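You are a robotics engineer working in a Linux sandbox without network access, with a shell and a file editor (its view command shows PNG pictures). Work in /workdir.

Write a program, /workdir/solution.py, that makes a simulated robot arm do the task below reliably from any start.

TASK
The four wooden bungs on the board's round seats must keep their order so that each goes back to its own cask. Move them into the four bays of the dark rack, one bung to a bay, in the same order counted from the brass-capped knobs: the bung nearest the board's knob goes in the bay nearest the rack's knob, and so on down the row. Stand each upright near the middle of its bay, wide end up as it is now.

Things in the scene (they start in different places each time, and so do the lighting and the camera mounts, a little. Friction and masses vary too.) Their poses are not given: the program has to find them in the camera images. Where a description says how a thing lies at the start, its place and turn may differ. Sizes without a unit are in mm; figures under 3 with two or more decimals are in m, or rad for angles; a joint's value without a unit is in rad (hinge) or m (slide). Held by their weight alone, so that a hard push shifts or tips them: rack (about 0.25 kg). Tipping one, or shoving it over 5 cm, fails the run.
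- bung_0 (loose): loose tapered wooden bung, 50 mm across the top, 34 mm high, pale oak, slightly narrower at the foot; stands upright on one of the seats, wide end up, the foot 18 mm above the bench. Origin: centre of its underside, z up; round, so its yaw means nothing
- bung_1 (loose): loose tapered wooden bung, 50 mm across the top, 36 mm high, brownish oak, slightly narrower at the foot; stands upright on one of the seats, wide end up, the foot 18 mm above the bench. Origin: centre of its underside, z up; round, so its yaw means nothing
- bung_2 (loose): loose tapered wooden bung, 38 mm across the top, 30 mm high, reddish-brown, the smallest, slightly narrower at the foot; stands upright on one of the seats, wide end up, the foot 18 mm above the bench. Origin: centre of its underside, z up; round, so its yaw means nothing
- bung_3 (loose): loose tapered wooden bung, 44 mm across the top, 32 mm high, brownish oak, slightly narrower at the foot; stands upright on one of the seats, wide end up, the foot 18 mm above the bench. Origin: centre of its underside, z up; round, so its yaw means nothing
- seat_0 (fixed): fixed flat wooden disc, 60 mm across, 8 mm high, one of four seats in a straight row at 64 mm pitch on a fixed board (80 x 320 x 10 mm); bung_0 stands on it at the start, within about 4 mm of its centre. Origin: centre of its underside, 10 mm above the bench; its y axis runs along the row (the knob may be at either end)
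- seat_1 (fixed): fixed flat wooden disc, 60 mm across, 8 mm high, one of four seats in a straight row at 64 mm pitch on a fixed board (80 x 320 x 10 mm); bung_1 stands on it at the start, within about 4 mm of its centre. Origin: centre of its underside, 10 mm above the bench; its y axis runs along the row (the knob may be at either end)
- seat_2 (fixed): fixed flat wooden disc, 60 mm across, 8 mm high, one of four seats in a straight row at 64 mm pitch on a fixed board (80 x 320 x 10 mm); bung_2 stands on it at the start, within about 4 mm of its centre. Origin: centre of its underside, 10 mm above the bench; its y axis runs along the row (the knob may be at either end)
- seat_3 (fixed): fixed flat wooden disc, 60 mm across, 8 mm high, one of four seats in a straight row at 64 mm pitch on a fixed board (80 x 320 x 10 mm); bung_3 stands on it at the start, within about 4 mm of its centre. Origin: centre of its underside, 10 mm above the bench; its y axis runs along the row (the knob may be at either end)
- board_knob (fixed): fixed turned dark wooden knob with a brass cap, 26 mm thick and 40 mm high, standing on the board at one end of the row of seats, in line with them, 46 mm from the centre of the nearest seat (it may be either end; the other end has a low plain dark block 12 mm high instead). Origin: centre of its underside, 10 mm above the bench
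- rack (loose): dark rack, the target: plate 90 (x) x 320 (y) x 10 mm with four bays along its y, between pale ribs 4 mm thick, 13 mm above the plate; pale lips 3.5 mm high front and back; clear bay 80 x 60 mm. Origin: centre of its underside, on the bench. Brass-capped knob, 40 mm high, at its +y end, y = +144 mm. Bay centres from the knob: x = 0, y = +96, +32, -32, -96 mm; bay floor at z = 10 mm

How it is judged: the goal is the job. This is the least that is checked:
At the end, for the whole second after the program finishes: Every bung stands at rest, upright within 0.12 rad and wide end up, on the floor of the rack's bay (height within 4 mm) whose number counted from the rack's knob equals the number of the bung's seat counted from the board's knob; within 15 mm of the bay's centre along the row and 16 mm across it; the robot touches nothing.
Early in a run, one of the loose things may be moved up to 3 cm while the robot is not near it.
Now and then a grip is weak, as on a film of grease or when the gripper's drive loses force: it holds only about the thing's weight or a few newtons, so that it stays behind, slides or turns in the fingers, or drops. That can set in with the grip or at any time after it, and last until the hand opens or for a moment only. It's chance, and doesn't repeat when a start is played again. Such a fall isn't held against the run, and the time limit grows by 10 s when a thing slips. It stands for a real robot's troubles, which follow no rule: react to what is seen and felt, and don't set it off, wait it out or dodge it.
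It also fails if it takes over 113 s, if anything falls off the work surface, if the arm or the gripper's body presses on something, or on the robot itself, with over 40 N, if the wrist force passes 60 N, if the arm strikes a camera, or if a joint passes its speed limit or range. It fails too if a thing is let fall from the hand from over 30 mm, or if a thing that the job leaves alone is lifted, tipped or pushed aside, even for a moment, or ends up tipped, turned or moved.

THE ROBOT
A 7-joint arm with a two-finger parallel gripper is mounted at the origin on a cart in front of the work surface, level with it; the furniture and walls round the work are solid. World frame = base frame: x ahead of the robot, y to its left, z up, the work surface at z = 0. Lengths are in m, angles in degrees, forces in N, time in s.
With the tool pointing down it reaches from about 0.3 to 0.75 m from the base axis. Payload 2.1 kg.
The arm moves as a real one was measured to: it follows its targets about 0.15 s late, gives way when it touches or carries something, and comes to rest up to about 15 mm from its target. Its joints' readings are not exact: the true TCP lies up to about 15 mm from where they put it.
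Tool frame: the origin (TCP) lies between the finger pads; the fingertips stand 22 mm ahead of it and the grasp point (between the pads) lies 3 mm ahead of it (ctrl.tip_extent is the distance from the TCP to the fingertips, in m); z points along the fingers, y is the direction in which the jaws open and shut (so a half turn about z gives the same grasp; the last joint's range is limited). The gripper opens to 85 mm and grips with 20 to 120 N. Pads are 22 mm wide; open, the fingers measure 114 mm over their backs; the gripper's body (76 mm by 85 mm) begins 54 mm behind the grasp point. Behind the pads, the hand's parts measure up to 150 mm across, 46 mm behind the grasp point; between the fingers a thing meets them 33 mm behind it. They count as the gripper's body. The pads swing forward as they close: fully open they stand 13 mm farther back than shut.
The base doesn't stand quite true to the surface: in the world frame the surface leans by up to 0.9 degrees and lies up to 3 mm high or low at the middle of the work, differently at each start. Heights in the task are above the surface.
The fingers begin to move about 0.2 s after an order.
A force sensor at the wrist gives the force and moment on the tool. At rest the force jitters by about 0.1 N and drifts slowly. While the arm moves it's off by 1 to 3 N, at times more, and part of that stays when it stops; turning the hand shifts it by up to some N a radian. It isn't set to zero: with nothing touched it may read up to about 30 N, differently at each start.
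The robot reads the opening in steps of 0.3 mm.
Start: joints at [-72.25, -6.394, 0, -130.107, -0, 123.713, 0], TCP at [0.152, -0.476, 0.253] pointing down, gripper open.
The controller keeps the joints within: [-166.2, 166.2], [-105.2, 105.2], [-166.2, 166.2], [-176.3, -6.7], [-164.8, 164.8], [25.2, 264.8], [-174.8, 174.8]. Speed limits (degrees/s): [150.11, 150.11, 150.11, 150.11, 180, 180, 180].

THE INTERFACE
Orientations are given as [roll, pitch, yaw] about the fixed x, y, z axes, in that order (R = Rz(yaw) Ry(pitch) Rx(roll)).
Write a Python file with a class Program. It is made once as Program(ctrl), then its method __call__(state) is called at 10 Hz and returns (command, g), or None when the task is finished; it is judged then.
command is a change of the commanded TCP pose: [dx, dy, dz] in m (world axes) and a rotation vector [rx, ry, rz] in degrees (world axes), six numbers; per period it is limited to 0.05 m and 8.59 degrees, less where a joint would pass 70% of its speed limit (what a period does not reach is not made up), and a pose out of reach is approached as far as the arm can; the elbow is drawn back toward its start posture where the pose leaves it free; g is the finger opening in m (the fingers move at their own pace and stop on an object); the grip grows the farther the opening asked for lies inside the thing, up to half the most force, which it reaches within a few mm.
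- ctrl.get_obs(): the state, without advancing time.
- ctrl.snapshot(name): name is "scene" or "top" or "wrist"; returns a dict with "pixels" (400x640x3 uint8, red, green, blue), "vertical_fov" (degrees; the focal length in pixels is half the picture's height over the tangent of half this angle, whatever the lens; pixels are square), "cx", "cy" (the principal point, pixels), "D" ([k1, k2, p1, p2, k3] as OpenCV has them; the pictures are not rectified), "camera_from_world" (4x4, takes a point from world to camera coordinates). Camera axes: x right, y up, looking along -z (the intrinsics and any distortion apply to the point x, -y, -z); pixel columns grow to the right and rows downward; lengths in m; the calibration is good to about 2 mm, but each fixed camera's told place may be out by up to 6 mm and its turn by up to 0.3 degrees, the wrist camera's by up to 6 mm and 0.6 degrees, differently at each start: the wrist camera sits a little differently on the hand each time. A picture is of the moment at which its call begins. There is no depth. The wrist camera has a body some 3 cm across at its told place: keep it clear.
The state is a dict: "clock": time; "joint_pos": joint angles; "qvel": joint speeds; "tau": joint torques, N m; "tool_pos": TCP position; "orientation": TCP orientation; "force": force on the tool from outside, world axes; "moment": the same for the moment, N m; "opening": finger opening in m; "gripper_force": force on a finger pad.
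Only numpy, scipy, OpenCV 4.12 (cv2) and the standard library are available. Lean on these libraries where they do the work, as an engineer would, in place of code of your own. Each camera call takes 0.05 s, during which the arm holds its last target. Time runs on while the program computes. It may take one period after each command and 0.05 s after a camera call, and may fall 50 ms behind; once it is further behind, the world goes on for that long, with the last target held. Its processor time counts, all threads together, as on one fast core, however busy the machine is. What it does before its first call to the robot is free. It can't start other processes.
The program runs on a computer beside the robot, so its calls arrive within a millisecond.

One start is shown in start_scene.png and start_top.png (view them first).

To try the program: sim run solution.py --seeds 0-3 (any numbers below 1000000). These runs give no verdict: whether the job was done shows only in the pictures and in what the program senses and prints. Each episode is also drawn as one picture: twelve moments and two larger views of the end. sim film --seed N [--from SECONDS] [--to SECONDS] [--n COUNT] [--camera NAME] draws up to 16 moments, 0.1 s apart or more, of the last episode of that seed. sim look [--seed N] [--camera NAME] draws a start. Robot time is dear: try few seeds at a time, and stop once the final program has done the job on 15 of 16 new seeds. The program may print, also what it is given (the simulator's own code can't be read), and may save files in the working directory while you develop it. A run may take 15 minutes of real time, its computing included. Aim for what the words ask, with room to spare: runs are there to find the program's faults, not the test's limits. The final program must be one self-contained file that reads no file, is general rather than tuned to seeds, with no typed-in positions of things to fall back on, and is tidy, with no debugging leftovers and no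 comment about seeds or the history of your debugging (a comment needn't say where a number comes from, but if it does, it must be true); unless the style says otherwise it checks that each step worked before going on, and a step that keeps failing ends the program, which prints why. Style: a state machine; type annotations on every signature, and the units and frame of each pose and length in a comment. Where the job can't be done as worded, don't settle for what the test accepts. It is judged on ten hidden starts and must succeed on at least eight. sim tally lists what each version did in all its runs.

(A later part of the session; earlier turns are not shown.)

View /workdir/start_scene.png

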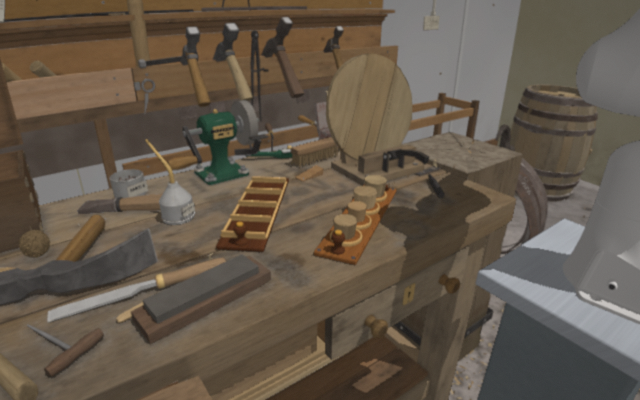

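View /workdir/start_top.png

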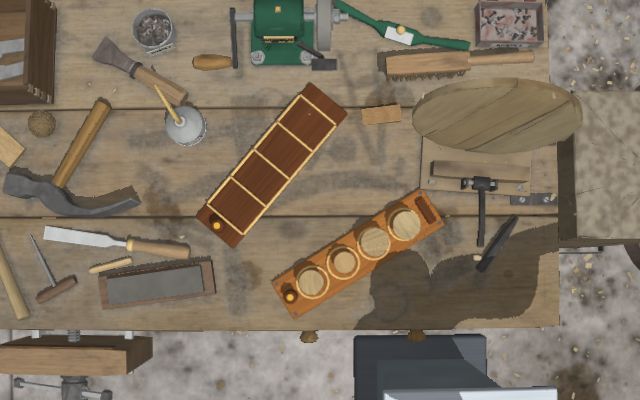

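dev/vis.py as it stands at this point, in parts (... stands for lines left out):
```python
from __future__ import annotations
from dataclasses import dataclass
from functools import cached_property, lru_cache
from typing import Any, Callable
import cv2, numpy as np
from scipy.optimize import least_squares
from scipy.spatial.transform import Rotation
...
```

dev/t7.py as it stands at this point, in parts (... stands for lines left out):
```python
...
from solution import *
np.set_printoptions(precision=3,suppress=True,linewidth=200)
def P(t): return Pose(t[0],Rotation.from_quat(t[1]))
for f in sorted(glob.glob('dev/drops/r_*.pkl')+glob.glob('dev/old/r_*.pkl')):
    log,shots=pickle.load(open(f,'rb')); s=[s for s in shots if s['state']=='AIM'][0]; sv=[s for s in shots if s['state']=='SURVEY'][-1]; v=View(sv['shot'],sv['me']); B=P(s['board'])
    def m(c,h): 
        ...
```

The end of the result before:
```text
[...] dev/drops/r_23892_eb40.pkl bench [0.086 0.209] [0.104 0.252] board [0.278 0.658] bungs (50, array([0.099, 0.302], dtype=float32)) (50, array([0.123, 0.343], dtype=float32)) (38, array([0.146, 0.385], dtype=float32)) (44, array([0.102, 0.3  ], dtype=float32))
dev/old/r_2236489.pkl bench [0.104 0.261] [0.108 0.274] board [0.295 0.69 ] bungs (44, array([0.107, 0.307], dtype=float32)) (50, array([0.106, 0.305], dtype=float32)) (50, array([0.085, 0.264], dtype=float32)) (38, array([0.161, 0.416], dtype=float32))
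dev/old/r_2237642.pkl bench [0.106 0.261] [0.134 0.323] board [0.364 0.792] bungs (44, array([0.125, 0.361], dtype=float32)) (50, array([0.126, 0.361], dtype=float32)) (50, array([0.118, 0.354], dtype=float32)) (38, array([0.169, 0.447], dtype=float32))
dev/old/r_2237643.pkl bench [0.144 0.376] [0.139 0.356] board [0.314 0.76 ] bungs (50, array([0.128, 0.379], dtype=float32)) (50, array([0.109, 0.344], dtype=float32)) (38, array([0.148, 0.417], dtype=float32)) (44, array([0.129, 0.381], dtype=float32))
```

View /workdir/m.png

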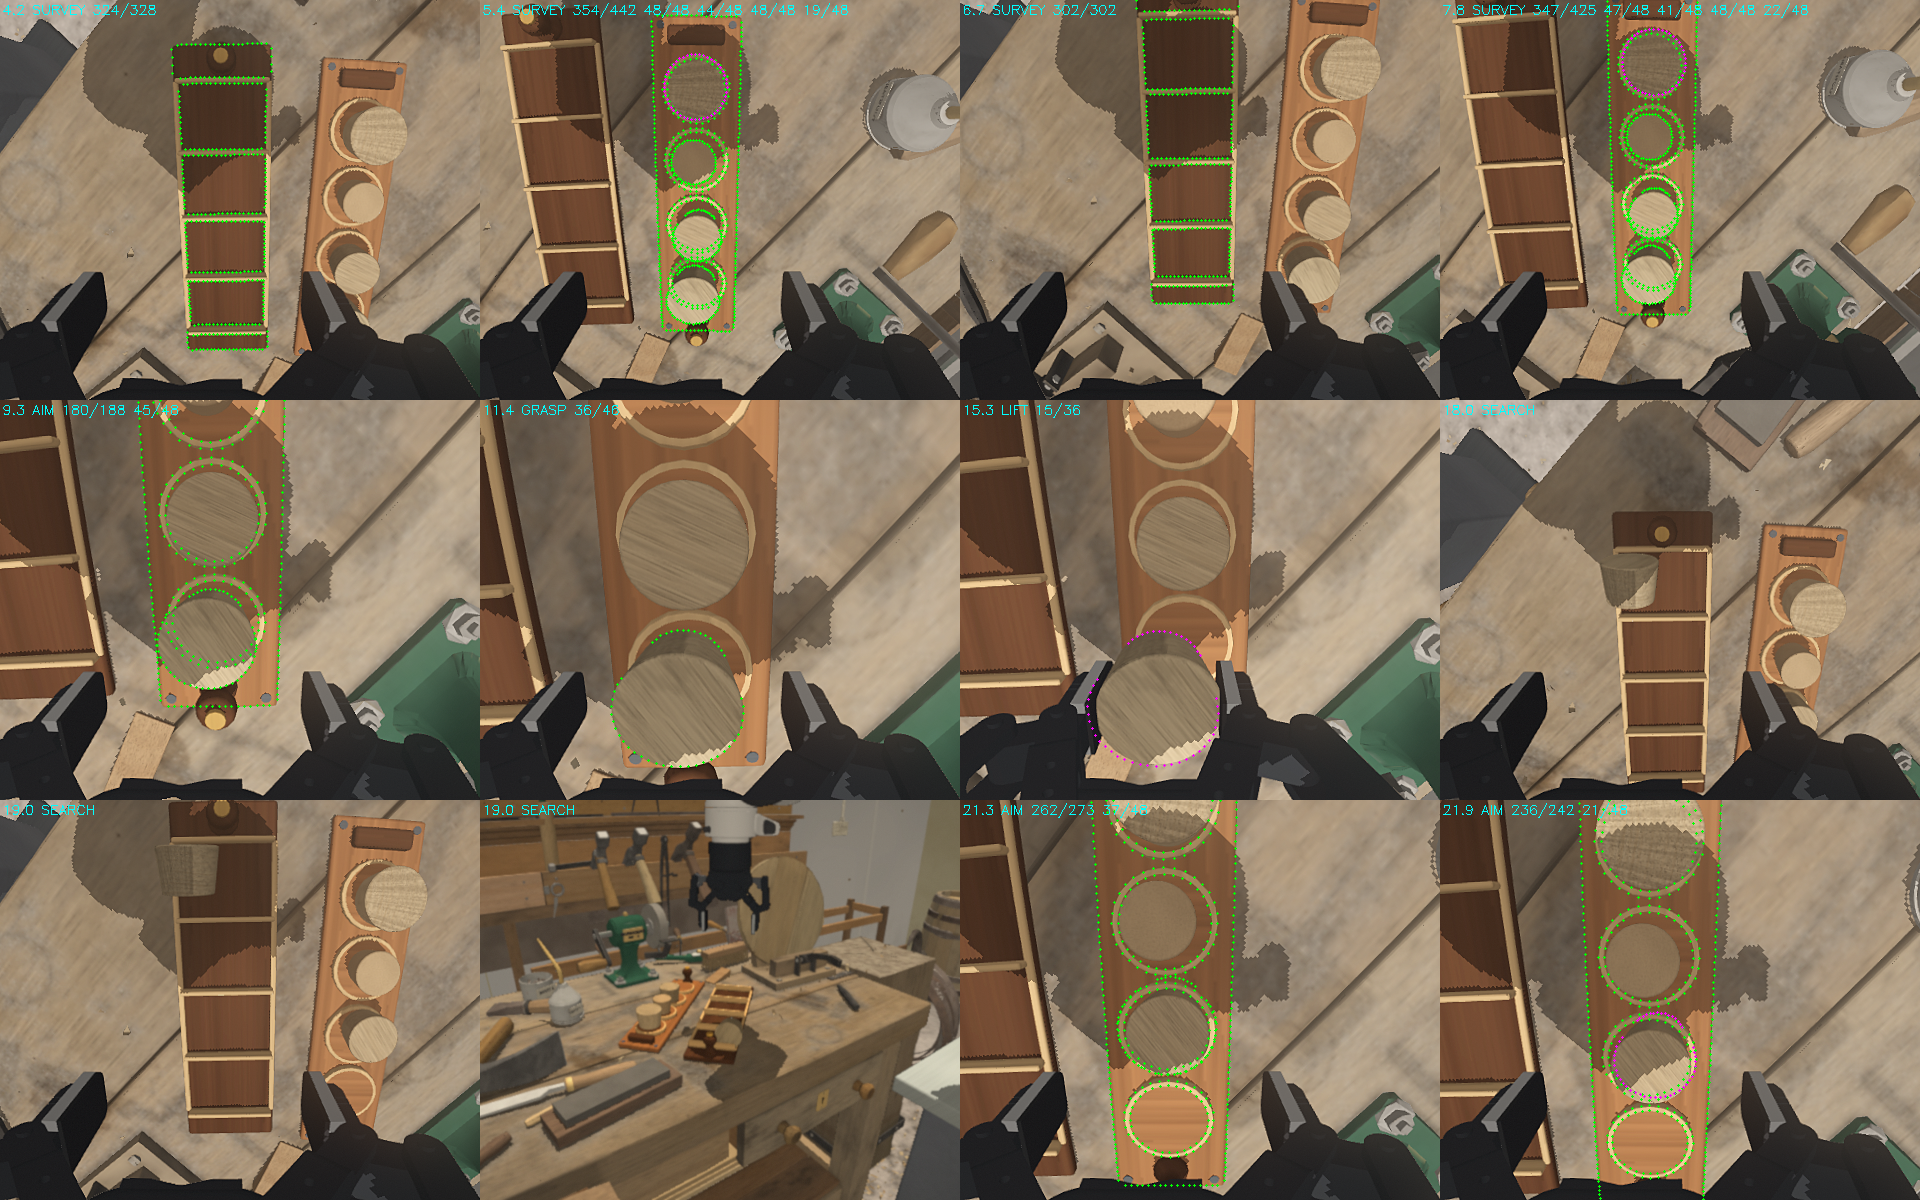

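```bash
cd /workdir; python3 dev/grips.py dev/drops/*.pkl; cp solution.py dev/v1.py; cat > dev/edit.py <<'EOF'
s=open('dev/v1.py').read()
def between(a,b,new):
    global s
    i=s.index(a); j=s.index(b,i) if b else len(s); s=s[:i]+new+s[j:]
def rep(a,b):
    global s
    assert s.count(a)==1,a; s=s.replace(a,b)
rep("from dataclasses import dataclass\n","from dataclasses import dataclass, replace\n")
rep("from typing import","from functools import cached_property\nfrom itertools import product\nfrom typing import")
rep("on the fingertips, then measures each bung and bay just before the hand goes there.\n",
"on the fingertips, then measures each bung and bay just before the hand goes there.\nA bung that slips out is searched for, picked up again and, if it has toppled, stood up\nby leaning the hand one way to grip it and the other way to set it down.\n")
rep("KNOB_Y, KNOB_TOP = 0.143, 0.050","KNOB_Y, KNOB_RADIUS, KNOB_TOP = 0.143, 0.013, 0.050")
rep("PAD_HALF_WIDTH = 0.011\n","PAD_HALF_WIDTH, FINGER_THICKNESS = 0.011, 0.0145\n")
between("TRANSIT_Z,","UP = ",'''TRANSIT_RADIUS, TRANSIT_Z = 0.42, 0.32  # m, world: the TCP's swing round the base
SURVEY_Z, HOVER_Z = 0.22, 0.098  # m above the bench: the TCP for a wide and for a close look
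CARRY_Z = 0.064  # m above the bench: the underside of a carried bung, clear of bungs and knobs
MAX_LEAN = 0.6  # rad: the hand's lean from the vertical
MAX_TWIST = 2.7  # rad: the hand's yaw from the arm's bearing, inside the last joint's range
TOUCH_FORCE, BUMP_FORCE = 4.0, 12.0  # N: a bung has been set down; the hand hit something
MAX_TRIES = 4  # failures of one step on one bung that end the program

# The pictures: redness is log(red / green), which shadows hardly change.
PALE, RED = 0.2, 0.45  # redness of the bungs and bench at most; of the rack
MAP_STEP = 0.003  # m per cell of a bird's-eye map
''')
between("    def at_height","    @property\n    def axis","")
rep("    @property\n    def yaw(self)",'''    @property
    def tilt(self) -> float:
        """The angle (rad) between this frame's z and the parent's."""
        return float(np.arccos(np.clip(self.axis[2], -1.0, 1.0)))

    @property
    def yaw(self)''')
rep('''@dataclass(frozen=True)
class Size:''','''@dataclass(frozen=True)
class Hand:
    """A target for the TCP: its place (m, world), the yaw of the tool's x (rad, not wrapped),
    and how far the hand leans from the vertical toward that x (rad)."""
    pos: Array
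    yaw: float
    lean: float = 0.0

    @property
    def pose(self) -> Pose:
        return Pose(self.pos, Rotation.from_euler("xyz", [np.pi, self.lean, self.yaw]))

    def at_height(self, z: float) -> Hand:
        return replace(self, pos=np.r_[self.pos[:2], z])

    def toward(self, other: Hand, share: float) -> Hand:
        return Hand(self.pos + share * (other.pos - self.pos), self.yaw + share * (other.yaw - self.yaw),
                    self.lean + share * (other.lean - self.lean))


@dataclass(frozen=True)
class Size:''')
rep('''    radius: float
    height: float
''','''    radius: float
    height: float

    def rims(self, count: int = 48) -> Array:
        """Points (m, bung frame) round the top and round the foot: (2, count, 3)."""
        return np.array([self.radius * compass(count) + self.height * UP,
                         TAPER * self.radius * compass(count)])
''')
rep("SIZES = (Size(0.025, 0.035), Size(0.022, 0.032), Size(0.019, 0.030))","SIZES = (Size(0.025, 0.035), Size(0.022, 0.032), Size(0.019, 0.030))  # the first covers 34 and 36 mm")
rep('''    placed: bool = False
''','''    placed: bool = False

    @property
    def middle(self) -> Array:
        """m, world."""
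        return self.pose.apply(self.size.height / 2 * UP)

    @property
    def rim_points(self) -> Array:
        """m, world: (n, 3)."""
        return self.pose.apply(self.size.rims().reshape(-1, 3))


def compass(count: int) -> Array:
    """Evenly spread unit vectors in the xy plane."""
    angle = np.linspace(0, 2 * np.pi, count, endpoint=False)
    return np.c_[np.cos(angle), np.sin(angle), np.zeros(count)]


def plane_grid(centre: Array, half: float, step: float, z: float) -> Array:
    """A square grid of points (m) about centre, at height z."""
    ticks = np.arange(-round(half / step), round(half / step) + 1) * step
    x, y = np.meshgrid(centre[0] + ticks, centre[1] + ticks, indexing="ij")
    return np.dstack([x, y, np.full_like(x, z)])


def gap(a: Array, b: Array) -> float:
    """The horizontal distance (m) between two points."""
    return float(np.linalg.norm((a - b)[:2]))
''')
between("def pointing_down","def nearest_half","")
between("def angle_between","def tip_z","")
rep('''# ---------------------------------------------------------------- outlines''','''UPRIGHT = [Rotation.identity()]
ANY_WAY_UP = [Rotation.from_rotvec(tilt * about)  # upright, propped, on its side, upside down
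              for tilt, count in ((0.0, 1), (0.35, 8), (0.85, 10), (1.45, 18), (2.7, 6), (np.pi, 1))
              for about in compass(count)]


class Terrain:
    """Heights (m, world) of the bench, board, rack and the given bungs around a spot."""
    HALF, STEP = 0.17, 0.002  # m: half the map's side, and its cell

    def __init__(self, spot: Array, board: Pose, rack: Pose, bungs: Iterable[Bung]) -> None:
        self.corner = spot[:2] - self.HALF
        cells = plane_grid(spot, self.HALF, self.STEP, 0.0)
        points = cells.reshape(-1, 3)
        nearest = min(board, rack, key=lambda fixture: gap(fixture.pos, spot))
        heights = -nearest.local(points)[:, 2]
        for fixture in (board, rack):
            x, y, z = fixture.local(points).T
            across, knob = np.abs(x), np.hypot(x, y - KNOB_Y) < KNOB_RADIUS
            if fixture is rack:
                plate = (across < RACK_HALF_WIDTH) & (np.abs(y) < HALF_LENGTH)
                parts = [(knob, KNOB_TOP), (np.abs(y[:, None] - RIB_Y).min(axis=1) < 0.002, RIB_TOP),
                         (across > BAY_HALF_WIDTH, LIP_TOP)]
            else:
                plate = (across < BOARD_HALF_WIDTH) & (np.abs(y) < HALF_LENGTH)
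                parts = [(knob, KNOB_TOP), (np.abs(y + KNOB_Y) < 0.008, BLOCK_TOP),
                         (np.hypot(x, np.abs(y[:, None] - ROW_Y).min(axis=1)) < SEAT_RADIUS, SEAT_TOP)]
            heights = np.where(plate, np.select(*zip(*parts), PLATE_TOP) - z, heights)
        for bung in bungs:
            under = np.linalg.norm((points - bung.middle)[:, :2], axis=1) < bung.size.radius
            heights[under] = bung.rim_points[:, 2].max()
        self.map = heights.reshape(cells.shape[:2])

    def height(self, points: Array) -> Array:
        """The height under each of the points (m, world)."""
        cell = np.clip(np.rint((points[..., :2] - self.corner) / self.STEP).astype(int), 0, len(self.map) - 1)
        return self.map[cell[..., 0], cell[..., 1]]


# ---------------------------------------------------------------- outlines''')
rep("PLATE_TOP, LIP_TOP, SEAT_TOP, RIB_TOP = 0.010, 0.0135, 0.018, 0.023","PLATE_TOP, LIP_TOP, SEAT_TOP, BLOCK_TOP, RIB_TOP = 0.010, 0.0135, 0.018, 0.022, 0.023")
between("def circle(","def wall",'''def circle(centre: Sequence[float], radius: float, side: int, count: int) -> Array:
    out = compass(count)
    return np.stack([centre + radius * out, np.cross(UP, out), side * out], axis=1)


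''')
between("def bung_rims","def fingertip_outline",'''def bung_edges(eyes: Array, size: Size, count: int) -> tuple[Array, Array]:
    """For each of n eyes (m, bung frame): which of `size.rims(count)` it sees, (n, 2, count),
    and points (m, bung frame) up the two flanks of the silhouette, (n, 2, count / 6, 3)."""
    slope = (1 - TAPER) * size.radius / size.height
    radius_at_eye = TAPER * size.radius + slope * eyes[:, 2]
    side_seen = eyes @ compass(count).T > radius_at_eye[:, None]
    ends_seen = np.c_[eyes[:, 2] > size.height, eyes[:, 2] < 0]
    half_arc = np.arccos(np.clip(radius_at_eye / (np.hypot(eyes[:, 0], eyes[:, 1]) + 1e-9), -1, 1))
    angle = (np.arctan2(eyes[:, 1], eyes[:, 0])[:, None] + np.outer(half_arc, [-1, 1]))[..., None]
    z = np.linspace(0.15, 0.85, count // 6) * size.height
    radius = TAPER * size.radius + slope * z
    flanks = np.stack(np.broadcast_arrays(radius * np.cos(angle), radius * np.sin(angle), z), axis=-1)
    return side_seen[:, None] | ends_seen[..., None], flanks


def flanks_show(eyes: Array) -> Array:
    """Whether each eye (m, bung frame) sees the bung enough from the side to make out its flanks."""
    return np.hypot(eyes[..., 0], eyes[..., 1]) > 0.6 * np.abs(eyes[..., 2])


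def bung_outline(eye: Array, size: Size) -> Array:
    seen, flanks = bung_edges(eye[None], size, 48)
    parts = [circle((0.0, 0.0, size.height), size.radius, 1, 48)[seen[0, 0]],
             circle((0.0, 0.0, 0.0), TAPER * size.radius, 1, 48)[seen[0, 1]]]
    if flanks_show(eye):
        parts += [line(flank[0], flank[-1], flank[0] * [1, 1, 0], 0.003) for flank in flanks[0]]
    return np.vstack(parts)


''')
i=s.rindex("def plane_grid"); s=s[:i]+s[s.index("class View"):]
between("        # 1 where the picture shows wood","    def project",'''        # 1 where the picture shows wood, 0 on the grey and black of the hand
        self.wood = cv2.erode(((self.warmth > 0.06) & (red > np.log(44))).astype(np.float32), np.ones((3, 3)))
        # channels weighed so that a step of 0.06 is a faint edge in any of them
        self.colour = np.dstack([self.redness, 0.5 * self.warmth, 0.45 * self.light])

    @cached_property
    def edge_field(self) -> Array:
        """Per pixel, the edge strength (0 to 1) times cosine and sine of twice its normal's angle."""
        dx, dy = (cv2.Sobel(self.colour, cv2.CV_32F, *order, scale=3 / 8) for order in ((1, 0), (0, 1)))
        field = np.dstack([np.sum(dx * dx - dy * dy, axis=2), np.sum(2 * dx * dy, axis=2)])
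        return field / (np.linalg.norm(field, axis=2, keepdims=True) + 0.08**2) * self.wood[..., None]

''')
rep('"""Places (px) of points (m, world); arrays of any shape, too large for cv2.projectPoints."""','"""Places (px) of points (m, world), in an array of any shape."""')
rep("rims = self.project(bung.pose.apply(np.vstack(bung_rims(bung.size))[:, 0]))\n            hull = cv2.convexHull(np.clip(rims, -5000, 5000)","hull = cv2.convexHull(np.clip(self.project(bung.rim_points), -5000, 5000)")
rep("    spread is the doubt","    An edge is a rise of a one-channel measure, or any change of a measure with several.\n    spread is the doubt")
rep("        rise = np.maximum(profile[:, 6:] - profile[:, :-6], 0) * (clear[:, 6:] & clear[:, :-6])\n",
"""        rise = profile[:, 6:] - profile[:, :-6]
        rise = np.maximum(rise, 0) if measure.ndim == 2 else np.linalg.norm(rise, axis=2)
        rise *= clear[:, 6:] & clear[:, :-6]
""")
between("def measure_bung","# ---------------------------------------------------------------- the arm",'''def bung_scores(view: View, edge_field: Array, mask: Array, size: Size, turn: Rotation,
                feet: Array, count: int) -> Array:
    """How well a bung so turned fits the picture at each of the feet (m, world): the share of its
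    outline that lies along edges, less the share of its inside that is not evenly pale."""
    matrix, number = turn.as_matrix(), len(feet)
    eyes = (view.eye - feet) @ matrix
    seen, flanks = bung_edges(eyes, size, count)
    rims = view.project(feet[:, None, None] + size.rims(count) @ matrix.T)
    flanks = view.project(feet[:, None, None] + flanks @ matrix.T)
    pixels = np.concatenate([rims, flanks], axis=2).reshape(number, -1, 2)
    along = np.concatenate([np.roll(rims, 1, axis=2) - np.roll(rims, -1, axis=2),
                            np.gradient(flanks, axis=2)], axis=2).reshape(number, -1, 2)
    counted = np.concatenate([seen, np.broadcast_to(flanks_show(eyes)[:, None, None], flanks.shape[:3])],
                             axis=2).reshape(number, -1)
    u, v, field = along[..., 0], along[..., 1], sample(edge_field, pixels)
    agreement = (field[..., 0] * (v * v - u * u) - field[..., 1] * 2 * u * v) / (u * u + v * v + 1e-9)
    on_edges = np.sum(agreement * sample(mask, pixels) * counted, axis=1) / counted.sum(axis=1)
    middle = rims.mean(axis=(1, 2))[:, None]
    spokes = rims[:, :, ::2].reshape(number, -1, 2) - middle
    inside = middle + np.concatenate([0.87 * spokes, 0.6 * spokes], axis=1)
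    redness = sample(view.redness, inside)
    own = np.minimum(np.median(redness, axis=1, keepdims=True), PALE)
    foreign = np.maximum(np.clip((redness - own - 0.035) / 0.05, 0, 1), 0.5 * (1 - sample(mask, inside)))
    return on_edges - 1.5 * foreign.mean(axis=1)


def fit_bung(view: View, mask: Array, size: Size, guess: Pose, doubt: float, tilt_doubt: float) -> Fit:
    """Refines a bung's pose (world) that is off by about doubt (m) and tilt_doubt (rad)."""
    reach = doubt * view.focal / np.linalg.norm(guess.pos - view.eye)  # px
    return fit_outline(view, view.colour, mask, lambda eye: bung_outline(eye, size), guess,
                       (doubt, doubt, 0.6 * doubt) + (tilt_doubt,) * 3,
                       (round(1.5 * reach) + 2, round(0.7 * reach) + 2, 3, 3), 0.04)


def find_bung(view: View, others: Sequence[Bung], terrain: Terrain, sizes: Iterable[Size],
              turns: Sequence[Rotation], spot: Array, reach: float) -> Optional[Bung]:
    """The best bung that rests on the terrain within reach (m) of the spot (m, world)."""
    mask = view.wood_without(others)
    step = 0.002 if reach < 0.05 else 0.004  # m
    places = plane_grid(spot, reach, step, 0.0).reshape(-1, 3)
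    places = places[np.linalg.norm((places - spot)[:, :2], axis=1) <= reach]
    blurred = cv2.GaussianBlur(view.edge_field, (0, 0), 0.5 * step * view.focal / (view.eye[2] - spot[2]))
    rough = []
    for size, turn in product(sizes, turns):
        feet = places - turn.apply(size.height / 2 * UP) * [1, 1, 0]
        underside = turn.apply(size.rims(16).reshape(-1, 3) * [0.8, 0.8, 1.0])
        sink = underside[:, 2].min() - turn.apply(size.rims(16).reshape(-1, 3))[:, 2].min()
        feet[:, 2] = np.max(terrain.height(feet[:, None] + underside) - underside[:, 2], axis=1) + sink
        scores = bung_scores(view, blurred, mask, size, turn, feet, 24)
        for _ in range(2):
            best = scores.argmax()
            rough.append((scores[best], size, Pose(feet[best], turn)))
            scores[np.linalg.norm(feet - feet[best], axis=1) < 0.005] = -np.inf
    best_bung, best_score = None, 0.3
    for _, size, guess in sorted(rough, key=lambda entry: -entry[0])[:12]:
        fit = fit_bung(view, mask, size, guess, step, 0.02 if turns is UPRIGHT else 0.12)
        score = bung_scores(view, view.edge_field, mask, size, fit.pose.rot, fit.pose.pos[None], 48)[0]
        if score > best_score and fit.good(24, 0.6):
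            best_bung, best_score = Bung(size, fit.pose), score
    return best_bung


# ---------------------------------------------------------------- grips

@dataclass(frozen=True)
class Grip:
    """A way to take a bung: the hand's yaw and lean (rad), how far the fingertips reach past the
    gripped point (m), and the opening (m) with which they go down."""
    yaw: float
    lean: float
    depth: float
    opening: float

    def hand(self, bung: Bung) -> Hand:
        """The TCP's target. The pads meet the top rim, or the middle of a bung that is upside down."""
        held = bung.pose.apply(bung.size.height * UP) if bung.pose.tilt < 2.0 else bung.middle
        ahead = Hand(held, self.yaw, self.lean).pose.axis
        return Hand(held + ahead * (self.depth - tip_z(2 * bung.size.radius)), self.yaw, self.lean)

    def clearance(self, bung: Bung, terrain: Terrain) -> float:
        """The least height (m) of the fingertips, and a margin round them, above the terrain."""
        sweep = np.linspace(bung.size.radius, self.opening / 2 + FINGER_THICKNESS + 0.003, 12)
        tips = self.hand(bung).pose.apply([(x, side * y, tip_z(2 * bung.size.radius))
                                           for x in np.linspace(-0.013, 0.013, 7)
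                                           for y in sweep for side in (-1, 1)])
        return float(np.min(tips[:, 2] - terrain.height(tips)))


def plan_grip(bung: Bung, terrain: Terrain, usual_yaw: float) -> Grip:
    """The deepest, widest grip near the usual yaw (rad) that keeps the fingers clear."""
    tilt, axis = bung.pose.tilt, bung.pose.axis
    if tilt < 0.25 or tilt > np.pi - 0.25:
        turns = [(usual_yaw + turn, 0.0 if tilt < 0.25 else MAX_LEAN) for turn in np.radians(range(-90, 90, 15))]
    else:  # jaws across the bung's axis, the hand leaning toward its wide end
        toward = np.arctan2(axis[1], axis[0])
        bearing = np.arctan2(bung.pose.pos[1], bung.pose.pos[0])
        twist = np.clip((toward - bearing + np.pi) % (2 * np.pi) - np.pi, -MAX_TWIST, MAX_TWIST)
        yaw = nearest_half_turn(toward, usual_yaw) if tilt < MAX_LEAN else bearing + twist
        turns = [(yaw, min(tilt, MAX_LEAN) * np.sign(np.cos(yaw - toward)))]
    width = 2 * bung.size.radius
    grips = [Grip(yaw, lean, depth, width + spare) for (yaw, lean), depth, spare
             in product(turns, (bung.size.height - 0.009, 0.017, 0.013, 0.009, 0.005), (0.030, 0.016))]
    return min(grips, key=lambda grip: 20 * max(0.0, 0.004 - grip.clearance(bung, terrain))
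               - grip.depth - 0.5 * grip.opening + 0.008 * abs(grip.yaw - usual_yaw))


''')
rep("        self.reference = self.sent = self.pose  # world\n","        self.reference = Hand(self.pose.pos, self.pose.yaw)\n        self.sent = self.pose  # world: the sum of the commands\n")
rep("deque([(self.clock, self.reference)], maxlen=6)","deque([(self.clock, self.pose)], maxlen=6)")
between("        self.grip = float","\n    def command","")
rep("def command(self, reference: Pose,","def command(self, reference: Hand,")
rep("self.trail.append((self.clock, reference))\n        target = reference.nudged","self.trail.append((self.clock, reference.pose))\n        target = reference.pose.nudged")
between("    def move(self","    def settle",'''    def move(self, goal: Hand, speed: float = 0.2,
             stop: Callable[[], bool] = lambda: False) -> Generator[Command, None, bool]:
        """Eases along a straight line at a mean speed (m/s); False if `stop` cut it short."""
        start = self.reference
        distance = np.linalg.norm(goal.pos - start.pos)
        turn = np.hypot(goal.yaw - start.yaw, 1.6 * (goal.lean - start.lean))
        seconds = max(distance / speed, np.sqrt(6 * distance / 0.9), turn / 0.8, PERIOD)
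        for share in np.linspace(0, 1, int(np.ceil(seconds / PERIOD)) + 1)[1:]:
            if stop():
                return False
            yield self.command(start.toward(goal, share**2 * (3 - 2 * share)))
        return True

''')
rep('''                break
        return not stop()
''','''                break
        miss = self.pose.step_to(self.reference.pose)
        if np.linalg.norm(miss[:3]) > 0.02 or np.linalg.norm(miss[3:]) > 0.1:
            yield from self.restart_from_here()
        return not stop()

    def restart_from_here(self) -> Generator[Command, None, None]:
        """The controller drops what the arm can't reach, so the sum of commands is begun anew."""
        _, lean, yaw = self.pose.rot.as_euler("xyz")
        self.reference = Hand(self.pose.pos, nearest_half_turn(yaw, self.reference.yaw), lean)
        self.sent, self.trim = self.pose, np.zeros(6)
        self.trail.clear()
        self.trail.append((self.clock, self.pose))
        yield self.command(self.reference)
''')
rep("def go(self, goal: Pose,","def go(self, goal: Hand,")
rep("    LIFT = auto()\n","    LIFT = auto()\n    PUT_BACK = auto()\n")
between("class Program",None,open('dev/prog.txt').read())
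open('solution.py','w').write(s)
EOF
cat > dev/prog.txt <<'EOF'
class Program:
    def __init__(self, ctrl: Any) -> None:
        self.ctrl = ctrl
        self.arm = Arm(ctrl.get_obs())
        self.home_yaw = self.arm.pose.yaw  # rad, world
        self.mount_error = np.zeros(3)  # m, wrist camera frame
        self.board = self.rack = level(np.zeros(3))  # world; set by LOCATE
        self.bungs: list[Bung] = []  # by seat, counted from the board's knob; set by SURVEY
        self.index = 0  # the bung being worked on
        self.grip = Grip(self.home_yaw, 0.0, 0.0, OPEN)  # how it is taken; set by AIM
        self.picked_from = level(np.zeros(3))  # its pose in the world when gripped; set by GRASP
        self.in_hand = level(np.zeros(3))  # its pose in the tool frame while held; set by GRASP
        self.failures: Counter[tuple[State, int]] = Counter()
        self.state = State.LOCATE
        self.commands = self.run()

    def __call__(self, state: dict[str, Any]) -> Optional[Command]:
        self.arm.sense(state)
        return next(self.commands, None)

    def run(self) -> Generator[Command, None, None]:
        steps: dict[State, Callable[[], Step]] = {
            State.LOCATE: self.locate, State.APPROACH: self.approach, State.SURVEY: self.survey,
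            State.CHOOSE: self.choose, State.AIM: self.aim, State.GRASP: self.grasp,
            State.LIFT: self.lift, State.PUT_BACK: self.put_back, State.CARRY: self.carry,
            State.LOWER: self.lower, State.RELEASE: self.release, State.VERIFY: self.verify,
            State.SEARCH: self.search, State.INSPECT: self.inspect}
        while self.state in steps:
            self.state = yield from steps[self.state]()

    def retry(self, state: State, why: str) -> State:
        """Counts a failure of the present step and goes on in `state`, or gives up."""
        self.failures[self.state, self.index] += 1
        giving_up = self.failures[self.state, self.index] >= MAX_TRIES
        print(f"{self.arm.clock:.1f} s, {self.state.name}, bung {self.index + 1}: {why}"
              + ("; giving up" if giving_up else ""))
        return State.FAILED if giving_up else state

    # ---- places

    @property
    def bung(self) -> Bung:
        return self.bungs[self.index]

    @property
    def others(self) -> list[Bung]:
        return self.bungs[:self.index] + self.bungs[self.index + 1:]

    @property
    def bay(self) -> Pose:
        """The middle of the floor of the present bung's bay, world."""
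        return Pose(self.rack.apply([0.0, ROW_Y[self.index], PLATE_TOP]), self.rack.rot)

    def fixture_near(self, spot: Array) -> Pose:
        """The board or rack, whichever's row passes nearer the spot (m, world)."""
        return min(self.board, self.rack, key=lambda fixture: abs(fixture.local(spot)[0]))

    def across(self, fixture: Pose) -> float:
        """The hand's yaw (rad, world) with the jaws across a fixture's row."""
        return nearest_half_turn(fixture.yaw + np.pi / 2, self.home_yaw)

    def overview(self, spot: Array) -> Hand:
        """Where the wrist camera sees a fixture's length around the spot (m, world)."""
        fixture = self.fixture_near(spot)
        yaw = self.across(fixture)
        return Hand(level(spot, yaw).apply([0.02, 0.0, 0.0]), yaw).at_height(fixture.pos[2] + SURVEY_Z)

    def hover(self, hand: Hand) -> Hand:
        """The same target, raised clear of the bungs and knobs."""
        return hand.at_height(self.fixture_near(hand.pos).pos[2] + HOVER_Z)

    def holding_at(self, spot: Array, yaw: float, lean: float) -> Hand:
        """The target that has the held bung over the spot (m, world), its lowest point level with it."""
        held = Bung(self.bung.size, Hand(np.zeros(3), yaw, lean).pose.times(self.in_hand))
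        centre = held.pose.pos if held.pose.tilt < MAX_LEAN else held.middle
        return Hand(spot - [*centre[:2], held.rim_points[:, 2].min()], yaw, lean)

    def over_bay(self, height: float) -> Hand:
        """The target with the held bung at a height (m) over its bay's floor, as upright as it can be."""
        pitch = np.arctan2(self.in_hand.axis[0], -self.in_hand.axis[2])  # rad, with the hand vertical
        lean = np.clip(-pitch, -MAX_LEAN, MAX_LEAN) if abs(pitch) > 0.15 else 0.0
        return self.holding_at(self.bay.pos + height * UP, self.across(self.rack), lean)

    # ---- senses

    def look(self) -> View:
        """A wrist picture, with the arm's readings brought to the same moment."""
        self.arm.sense(self.ctrl.get_obs())
        return View(self.ctrl.snapshot("wrist"), self.mount_error)

    def see_rack(self, view: View, reach: float = 0.0) -> bool:
        """Measures the rack, within reach (m) of where it was; the placed bungs go with it."""
        rack = measure_fixture(view, True, self.rack, reach, self.bungs)
        if rack is not None:
            for bung in self.bungs:
                if bung.placed:
                    bung.pose = rack.times(self.rack.relative(bung.pose))
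            self.rack = rack
        return rack is not None

    def see_board(self, view: View, reach: float = 0.0) -> bool:
        """Measures the board, within reach (m) of where it was; the waiting bungs go with it."""
        board = measure_fixture(view, False, self.board, reach, self.bungs)
        if board is not None:
            for bung in self.bungs:
                if not bung.placed:
                    bung.pose = board.times(self.board.relative(bung.pose))
            self.board = board
        return board is not None

    def see_bung(self, view: View, turns: Sequence[Rotation], spot: Array, reach: float) -> bool:
        """Measures the present bung, if it rests within reach (m) of the spot (m, world)."""
        terrain = Terrain(spot, self.board, self.rack, self.others)
        seen = find_bung(view, self.others, terrain, [self.bung.size], turns, spot, reach)
        if seen is not None:
            self.bung.pose = seen.pose
        return seen is not None

    def see_in_hand(self, view: View) -> bool:
        """Measures the held bung in the tool frame, allowing for a slide toward the fingertips."""
        size, tool = self.bung.size, self.arm.pose
        guesses = [tool.times(self.in_hand.nudged(np.r_[slide * UP, 0.0, 0.0, 0.0]))
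                   for slide in (0.0, 0.005, 0.01, 0.015, 0.02)]
        fit = max((fit_bung(view, view.wood, size, guess, 0.003, 0.05) for guess in guesses),
                  key=lambda candidate: candidate.agreeing)
        seen = fit.good(20, 0.65)
        if seen:
            self.in_hand = tool.relative(fit.pose)
        self.bung.pose = tool.times(self.in_hand)
        return seen

    def hand_empty(self) -> bool:
        """Whether the fingers have closed well past the bung's narrow end."""
        return self.arm.opening < 2 * TAPER * self.bung.size.radius - 0.007

    def well_placed(self) -> bool:
        in_bay = self.bay.relative(self.bung.pose)
        return bool(np.all(np.abs(in_bay.pos) < [0.009, 0.008, 0.003])) and in_bay.tilt < 0.08

    # ---- moves that several states share

    def touch_down(self, floor: Hand) -> Generator[Command, None, bool]:
        """Lowers the held bung until it bears on something; True if that is at the target's height."""
        arm = self.arm
        rest_force, z = arm.force[2], arm.reference.pos[2]
        while (arm.force[2] - rest_force < TOUCH_FORCE and not self.hand_empty()
               and arm.pose.pos[2] > floor.pos[2] - 0.002 and z > floor.pos[2] - 0.012):
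            z -= 0.004 if z > floor.pos[2] + 0.006 else 0.0015
            yield arm.command(floor.at_height(z), trim_height=False)
        yield arm.command(floor.at_height(z + 0.002), trim_height=False)
        return bool(arm.pose.pos[2] < floor.pos[2] + 0.006)

    def let_go(self) -> Generator[Command, None, None]:
        """Opens the fingers and rises clear."""
        yield from self.arm.set_fingers(2 * self.bung.size.radius + 0.030)
        yield from self.arm.go(self.hover(self.arm.reference), 0.09, 0.008)

    def lost(self) -> State:
        """Notes where the bung left the hand."""
        self.bung.pose = self.arm.pose.times(self.in_hand)
        return self.retry(State.SEARCH, "the bung slipped out of the fingers")

    # ---- states

    def locate(self) -> Step:
        """Finds the board and rack from above, and the wrist camera's place from the fingertips."""
        top = View(self.ctrl.snapshot("top"))
        board, rack = find_fixture(top, False), find_fixture(top, True)
        wrist, tool = self.look(), self.arm.pose
        tips = fit_outline(wrist, wrist.light + 2 * wrist.warmth, np.ones_like(wrist.wood), fingertip_outline,
                           tool, (0.006,) * 3 + (1e-5,) * 3, (24, 12, 5, 3, 3), 0.15)
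        if board is None or rack is None or not tips.good(30, 0.0):
            yield from self.arm.go(replace(self.arm.reference, yaw=self.arm.reference.yaw + 0.3))
            return self.retry(State.LOCATE, "the board, the rack or the fingertips can't be made out")
        self.board, self.rack = board, rack
        self.mount_error = wrist.turn @ (tips.pose.pos - tool.pos)
        return State.APPROACH

    def approach(self) -> Step:
        """Swings round the base, high above the bench."""
        start, goal = self.arm.reference, self.overview(self.rack.pos)
        bearing = np.mean([np.arctan2(hand.pos[1], hand.pos[0]) for hand in (start, goal)])
        halfway = level(np.zeros(3), bearing).apply([TRANSIT_RADIUS, 0.0, TRANSIT_Z])
        yield from self.arm.move(Hand(halfway, goal.yaw), 0.28)
        return State.SURVEY

    def survey(self) -> Step:
        """Measures the whole rack, then the whole board and its bungs."""
        yield from self.arm.go(self.overview(self.rack.pos), 0.28, 0.01)
        if not self.see_rack(self.look(), 0.06):
            return self.retry(State.SURVEY, "the rack isn't where the top camera saw it")
        yield from self.arm.go(self.overview(self.board.pos), 0.25, 0.01)
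        view = self.look()
        if not self.see_board(view, 0.04):
            return self.retry(State.SURVEY, "the board isn't where the top camera saw it")
        terrain, bungs = Terrain(self.board.pos, self.board, self.rack, ()), []
        for y in ROW_Y:
            seat = self.board.apply([0.0, y, SEAT_TOP])
            bung = (find_bung(view, (), terrain, SIZES, UPRIGHT, seat, 0.035)
                    or find_bung(view, (), terrain, SIZES, ANY_WAY_UP, seat, 0.05))
            if bung is None or any(gap(bung.middle, other.middle) < 0.03 for other in bungs):
                return self.retry(State.SURVEY, "a seat shows no bung")
            bungs.append(bung)
        self.bungs = bungs
        return State.CHOOSE

    def choose(self) -> Step:
        """Takes the bungs from the knob on."""
        yield from ()
        waiting = [index for index, bung in enumerate(self.bungs) if not bung.placed]
        if not waiting:
            return State.INSPECT
        self.index = waiting[0]
        return State.AIM

    def aim(self) -> Step:
        """Plans the grip, hovers over the bung and measures it."""
        bung = self.bung
        fixture = self.fixture_near(bung.middle)
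        terrain = Terrain(bung.middle, self.board, self.rack, self.others)
        self.grip = plan_grip(bung, terrain, self.across(fixture))
        self.arm.fingers = self.grip.opening
        yield from self.arm.go(self.hover(self.grip.hand(bung)), 0.22, 0.005)
        view, expected = self.look(), bung.pose
        if fixture is self.board:
            self.see_board(view)
        else:
            self.see_rack(view)
        if not self.see_bung(view, UPRIGHT if expected.tilt < 0.1 else [expected.rot], bung.middle, 0.034):
            return self.retry(State.SEARCH, "the bung isn't where it was")
        if gap(bung.pose.pos, expected.pos) > 0.015 or bung.pose.axis @ expected.axis < np.cos(0.25):
            return self.retry(State.AIM, "the bung has moved")
        return State.GRASP

    def grasp(self) -> Step:
        """Goes down around the bung, centres on it and closes."""
        arm, bung, rest_force = self.arm, self.bung, self.arm.force

        def bumped() -> bool:
            return bool(np.linalg.norm(arm.force - rest_force) > BUMP_FORCE)

        arrived = yield from arm.go(self.grip.hand(bung), 0.06, 0.002, bumped)
        if arrived:
            view = self.look()
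            fit = fit_bung(view, view.wood, bung.size, bung.pose, 0.002, 0.02)
            if fit.good(24, 0.6):
                bung.pose = fit.pose
            if gap(self.grip.hand(bung).pos, arm.pose.pos) > 0.003:
                arrived = yield from arm.go(self.grip.hand(bung), 0.06, 0.002, bumped)
        if not arrived:
            yield from arm.go(self.hover(arm.reference), 0.09, 0.008)
            return self.retry(State.SEARCH, "the fingers met something on the way down")
        self.picked_from, self.in_hand = bung.pose, arm.pose.relative(bung.pose)
        yield from arm.set_fingers(2 * TAPER * bung.size.radius - 0.012)
        if self.hand_empty() or arm.opening > 2 * bung.size.radius + 0.004:
            yield from self.let_go()
            return self.retry(State.SEARCH, "the fingers didn't close on the bung")
        return State.LIFT

    def lift(self) -> Step:
        """Raises the bung and checks that it comes along without sliding."""
        arm, gripped = self.arm, self.in_hand
        rise = self.fixture_near(self.bung.middle).pos[2] + CARRY_Z - self.bung.rim_points[:, 2].min()
        rise += 0.02 * abs(self.grip.lean)  # m: room for turning it upright
        if not (yield from arm.go(arm.reference.at_height(arm.reference.pos[2] + rise), 0.06, 0.006,
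                                  self.hand_empty)):
            return self.lost()
        self.see_in_hand(self.look())
        if self.in_hand.pos[2] - gripped.pos[2] > 0.005:
            return self.retry(State.PUT_BACK, "the bung is sliding in the fingers")
        return State.CARRY

    def put_back(self) -> Step:
        """Sets a sliding bung down where it came from, for a fresh grip."""
        was = Bung(self.bung.size, self.picked_from)
        spot = np.r_[was.middle[:2], was.rim_points[:, 2].min()]
        floor = self.holding_at(spot, self.grip.yaw, self.grip.lean)
        yield from self.arm.go(floor.at_height(floor.pos[2] + 0.01), 0.07, 0.004, self.hand_empty)
        yield from self.touch_down(floor)
        yield from self.let_go()
        self.bung.pose = self.picked_from
        return State.AIM

    def carry(self) -> Step:
        """Brings the bung over its bay and measures the rack."""
        height = CARRY_Z - PLATE_TOP + 0.02 * abs(self.grip.lean)
        if not (yield from self.arm.go(self.over_bay(height), 0.16, 0.005, self.hand_empty)):
            return self.lost()
        view = self.look()
        self.see_in_hand(view)
        if not self.see_rack(view, 0.042):
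            return self.retry(State.CARRY, "the rack can't be made out")
        if gap(self.over_bay(height).pos, self.arm.pose.pos) > 0.012:
            return self.retry(State.CARRY, "the bay isn't under the bung")
        return State.LOWER

    def lower(self) -> Step:
        """Centres the bung just above the ribs, then sets it on the floor."""
        arm, height = self.arm, RIB_TOP - PLATE_TOP + 0.006
        for _ in range(3):
            if not (yield from arm.go(self.over_bay(height), 0.07, 0.002, self.hand_empty)):
                return self.lost()
            view = self.look()
            self.see_in_hand(view)
            self.see_rack(view)
            if gap(self.over_bay(height).pos, arm.pose.pos) < 0.003:
                break
        on_floor = yield from self.touch_down(self.over_bay(0.0))
        if self.hand_empty():
            return self.lost()
        if not on_floor:
            yield from arm.go(self.over_bay(CARRY_Z - PLATE_TOP), 0.08, 0.006, self.hand_empty)
            return self.retry(State.CARRY, "the bung touched down above the bay's floor")
        return State.RELEASE

    def release(self) -> Step:
        self.bung.pose = self.arm.pose.times(self.in_hand)
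        yield from self.let_go()
        return State.VERIFY

    def verify(self) -> Step:
        """Checks the bung that was just set down."""
        if self.arm.reference.lean:
            yield from self.arm.go(self.hover(Hand(self.bay.pos, self.across(self.rack))), 0.2, 0.008)
        view = self.look()
        self.see_rack(view)
        if not self.see_bung(view, UPRIGHT, self.bay.pos, 0.025):
            return self.retry(State.SEARCH, "the bung isn't upright in its bay")
        if not self.well_placed():
            return self.retry(State.AIM, "the bung isn't in the middle of its bay")
        self.bung.placed = True
        return State.CHOOSE

    def search(self) -> Step:
        """Looks for the bung, lying any way up: around its last place, then along the rack and board."""
        arm = self.arm
        arm.fingers = OPEN
        yield from arm.move(self.hover(arm.reference), 0.09)
        ends = [fixture.apply([0.0, y, 0.0]) for fixture in (self.rack, self.board) for y in (-0.06, 0.14)]
        last = self.bung.middle
        for spot in [last, *sorted(ends, key=lambda end: gap(end, last))]:
            yield from arm.go(self.overview(spot), 0.22, 0.01)
            view = self.look()
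            if self.fixture_near(spot) is self.rack:
                self.see_rack(view, 0.02)
            else:
                self.see_board(view)
            centre = np.r_[arm.pose.apply([-0.03, 0.0, 0.0])[:2], self.bay.pos[2]]
            if self.see_bung(view, ANY_WAY_UP, centre, 0.125):
                self.bung.placed = self.well_placed()
                return State.CHOOSE
        return self.retry(State.SEARCH, "the bung can't be found")

    def inspect(self) -> Step:
        """Checks the whole rack from above, with the hand clear of it."""
        yield from self.arm.go(self.overview(self.rack.pos), 0.2, 0.008)
        view = self.look()
        self.see_rack(view, 0.02)
        for self.index in range(len(self.bungs)):
            if not (self.see_bung(view, UPRIGHT, self.bay.pos, 0.025) and self.well_placed()):
                self.bung.placed = False
                return self.retry(State.SEARCH, "the bung no longer stands in the middle of its bay")
        print(f"{self.arm.clock:.1f} s: all four bungs stand in their bays")
        return State.DONE
EOF
python3 dev/edit.py
cat > dev/t8.py <<'E'
import pickle,glob,sys,time; sys.path.insert(0,'.')
import solution as S
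from solution import *
np.set_printoptions(precision=1,suppress=True,linewidth=200)
def P(t): return Pose(t[0],Rotation.from_quat(t[1]))
def sc(v,b,o=()): return round(float(bung_scores(v,v.edge_field,v.wood_without(o),b.size,b.pose.rot,b.pose.pos[None],48)[0]),2)
ims=[]
for f in sorted(glob.glob('dev/drops/r_*.pkl')+glob.glob('dev/old/r_*.pkl')):
    log,shots=pickle.load(open(f,'rb')); s=[s for s in shots if s['state']=='AIM'][0]; sv=[s for s in shots if s['state']=='SURVEY'][-1]; v=View(sv['shot'],sv['me']); B=P(s['board']); R=P(s['rack'])
    t=time.process_time(); T=Terrain(B.pos,B,R,()); bs=[find_bung(v,(),T,SIZES,UPRIGHT,B.apply([0,y,.018]),.035) for y in ROW_Y]
    print(f,'%.2f'%(time.process_time()-t),*[b and (int(b.size.radius*2e3),sc(v,b),(B.local(b.pose.pos)*1e3).round(1).tolist(),round(B.relative(b.pose).tilt,2)) for b in bs])
    seen=[]; done=set()
    for s in shots:
        if s['state']=='SEARCH' and s['cam']=='wrist' and s['index'] not in done:
            i=s['index']; done.add(i); v=View(s['shot'],s['me']); B=P(s['board']); R=P(s['rack']); o=seen+bs[i+1:]; c=np.r_[P(s['tool']).apply([-.03,0,0])[:2],.01]
            t=time.process_time(); b=find_bung(v,o,Terrain(c,B,R,o),[bs[i].size],ANY_WAY_UP,c,.125); im=s['shot']['pixels'][...,::-1].copy()
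            if b:
                print('   ',i,'%.2f'%(time.process_time()-t),sc(v,b,o),b.pose.pos*1e3,round(b.pose.tilt,2)); seen.append(b)
                for p in v.draw(b.pose,bung_outline(b.pose.local(v.eye),b.size))[0]: cv2.circle(im,tuple(p.round().astype(int)),1,(0,255,0),-1)
                b2=find_bung(v,o+[b],Terrain(c,B,R,o+[b]),[bs[i].size],ANY_WAY_UP,c,.125)
                if b2:
                    print('      FALSE',sc(v,b2,o+[b]))
                    for p in v.draw(b2.pose,bung_outline(b2.pose.local(v.eye),b.size))[0]: cv2.circle(im,tuple(p.round().astype(int)),1,(0,0,255),-1)
            else: print('   ',i,None)
            ims.append(im[:,60:540])
cv2.imwrite('m.png',np.vstack([np.hstack(ims[i:i+4]) for i in range(0,16,4)]))
E
OMP_NUM_THREADS=1 OPENBLAS_NUM_THREADS=1 python3 dev/t8.py
```

View /workdir/m.png

```text
dev/drops/r_23891_2a5d.pkl
    | 10.3 LI z50 o46.4 F61.4 | 12.8 CA z95 o51.9 F0.0 | end 13.0
    | 20.2 LI z50 o40.0 F60.3 | 21.6 CA z100 o46.1 F0.0 | end 21.7
    | 29.2 LI z49 o46.4 F61.3 | 32.4 CA z93 o51.9 F0.0 | end 32.6
    | 40.3 LI z52 o35.9 F59.8 | 42.9 CA z90 o40.0 F0.0 | end 43.1
dev/drops/r_23891_86f9.pkl
    | 13.5 LI z47 o46.4 F61.3 | 14.0 LI z71 o48.5 F2.6 | 14.1 LI z84 o46.4 F61.3 | 16.7 CA z91 o51.9 F0.0 | end 16.9
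    | 27.9 LI z47 o35.9 F59.8 | 30.4 CA z98 o40.0 F0.0 | end 30.5
    | 38.0 LI z45 o46.4 F61.3 | 39.4 CA z91 o51.9 F0.0 | end 39.5
dev/drops/r_23891_cc5a.pkl
    | 10.1 LI z46 o45.8 F61.2 | 12.7 CA z95 o51.9 F0.0 | end 12.8
    | 19.5 LI z47 o35.9 F59.8 | 22.4 CA z94 o40.0 F0.0 | end 22.4
    | 29.4 LI z45 o40.3 F60.4 | 31.6 CA z97 o46.1 F0.0 | end 31.9
    | 38.6 LI z43 o46.4 F61.3 | 40.9 CA z93 o51.9 F0.0 | end 41.0
dev/drops/r_23892_eb40.pkl
    | 11.0 LI z49 o46.4 F61.3 | 11.2 LI z49 o47.1 F31.3 | 12.6 CA z86 o51.9 F0.0 | end 12.7
    | 19.6 LI z48 o46.1 F61.3 | 22.3 CA z98 o51.9 F0.0 | end 22.5
    | 31.0 LI z48 o35.9 F59.8 | 31.1 LI z47 o36.3 F47.3 | 31.2 LI z47 o37.6 F3.6 | 33.7 CA z97 o40.0 F0.0 | end 33.9
    | 41.9 LI z46 o40.3 F60.4 | 44.4 CA z98 o46.1 F0.0 | end 44.5
dev/drops/r_23891_2a5d.pkl 0.39 (50, 0.93, [0.6, 97.6, 17.7], 0.02) (44, 0.87, [1.4, 30.7, 17.0], 0.02) None (38, 0.77, [-2.7, -99.9, 18.8], 0.03)
Traceback (most recent call last):
  File "/workdir/dev/t8.py", line 16, in <module>
    t=time.process_time(); b=find_bung(v,o,Terrain(c,B,R,o),[bs[i].size],ANY_WAY_UP,c,.125); im=s['shot']['pixels'][...,::-1].copy()
                                           ~~~~~~~^^^^^^^^^
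  File "/workdir/solution.py", line 225, in __init__
    under = np.linalg.norm((points - bung.middle)[:, :2], axis=1) < bung.size.radius
                                     ^^^^^^^^^^^
AttributeError: 'NoneType' object has no attribute 'middle'
```

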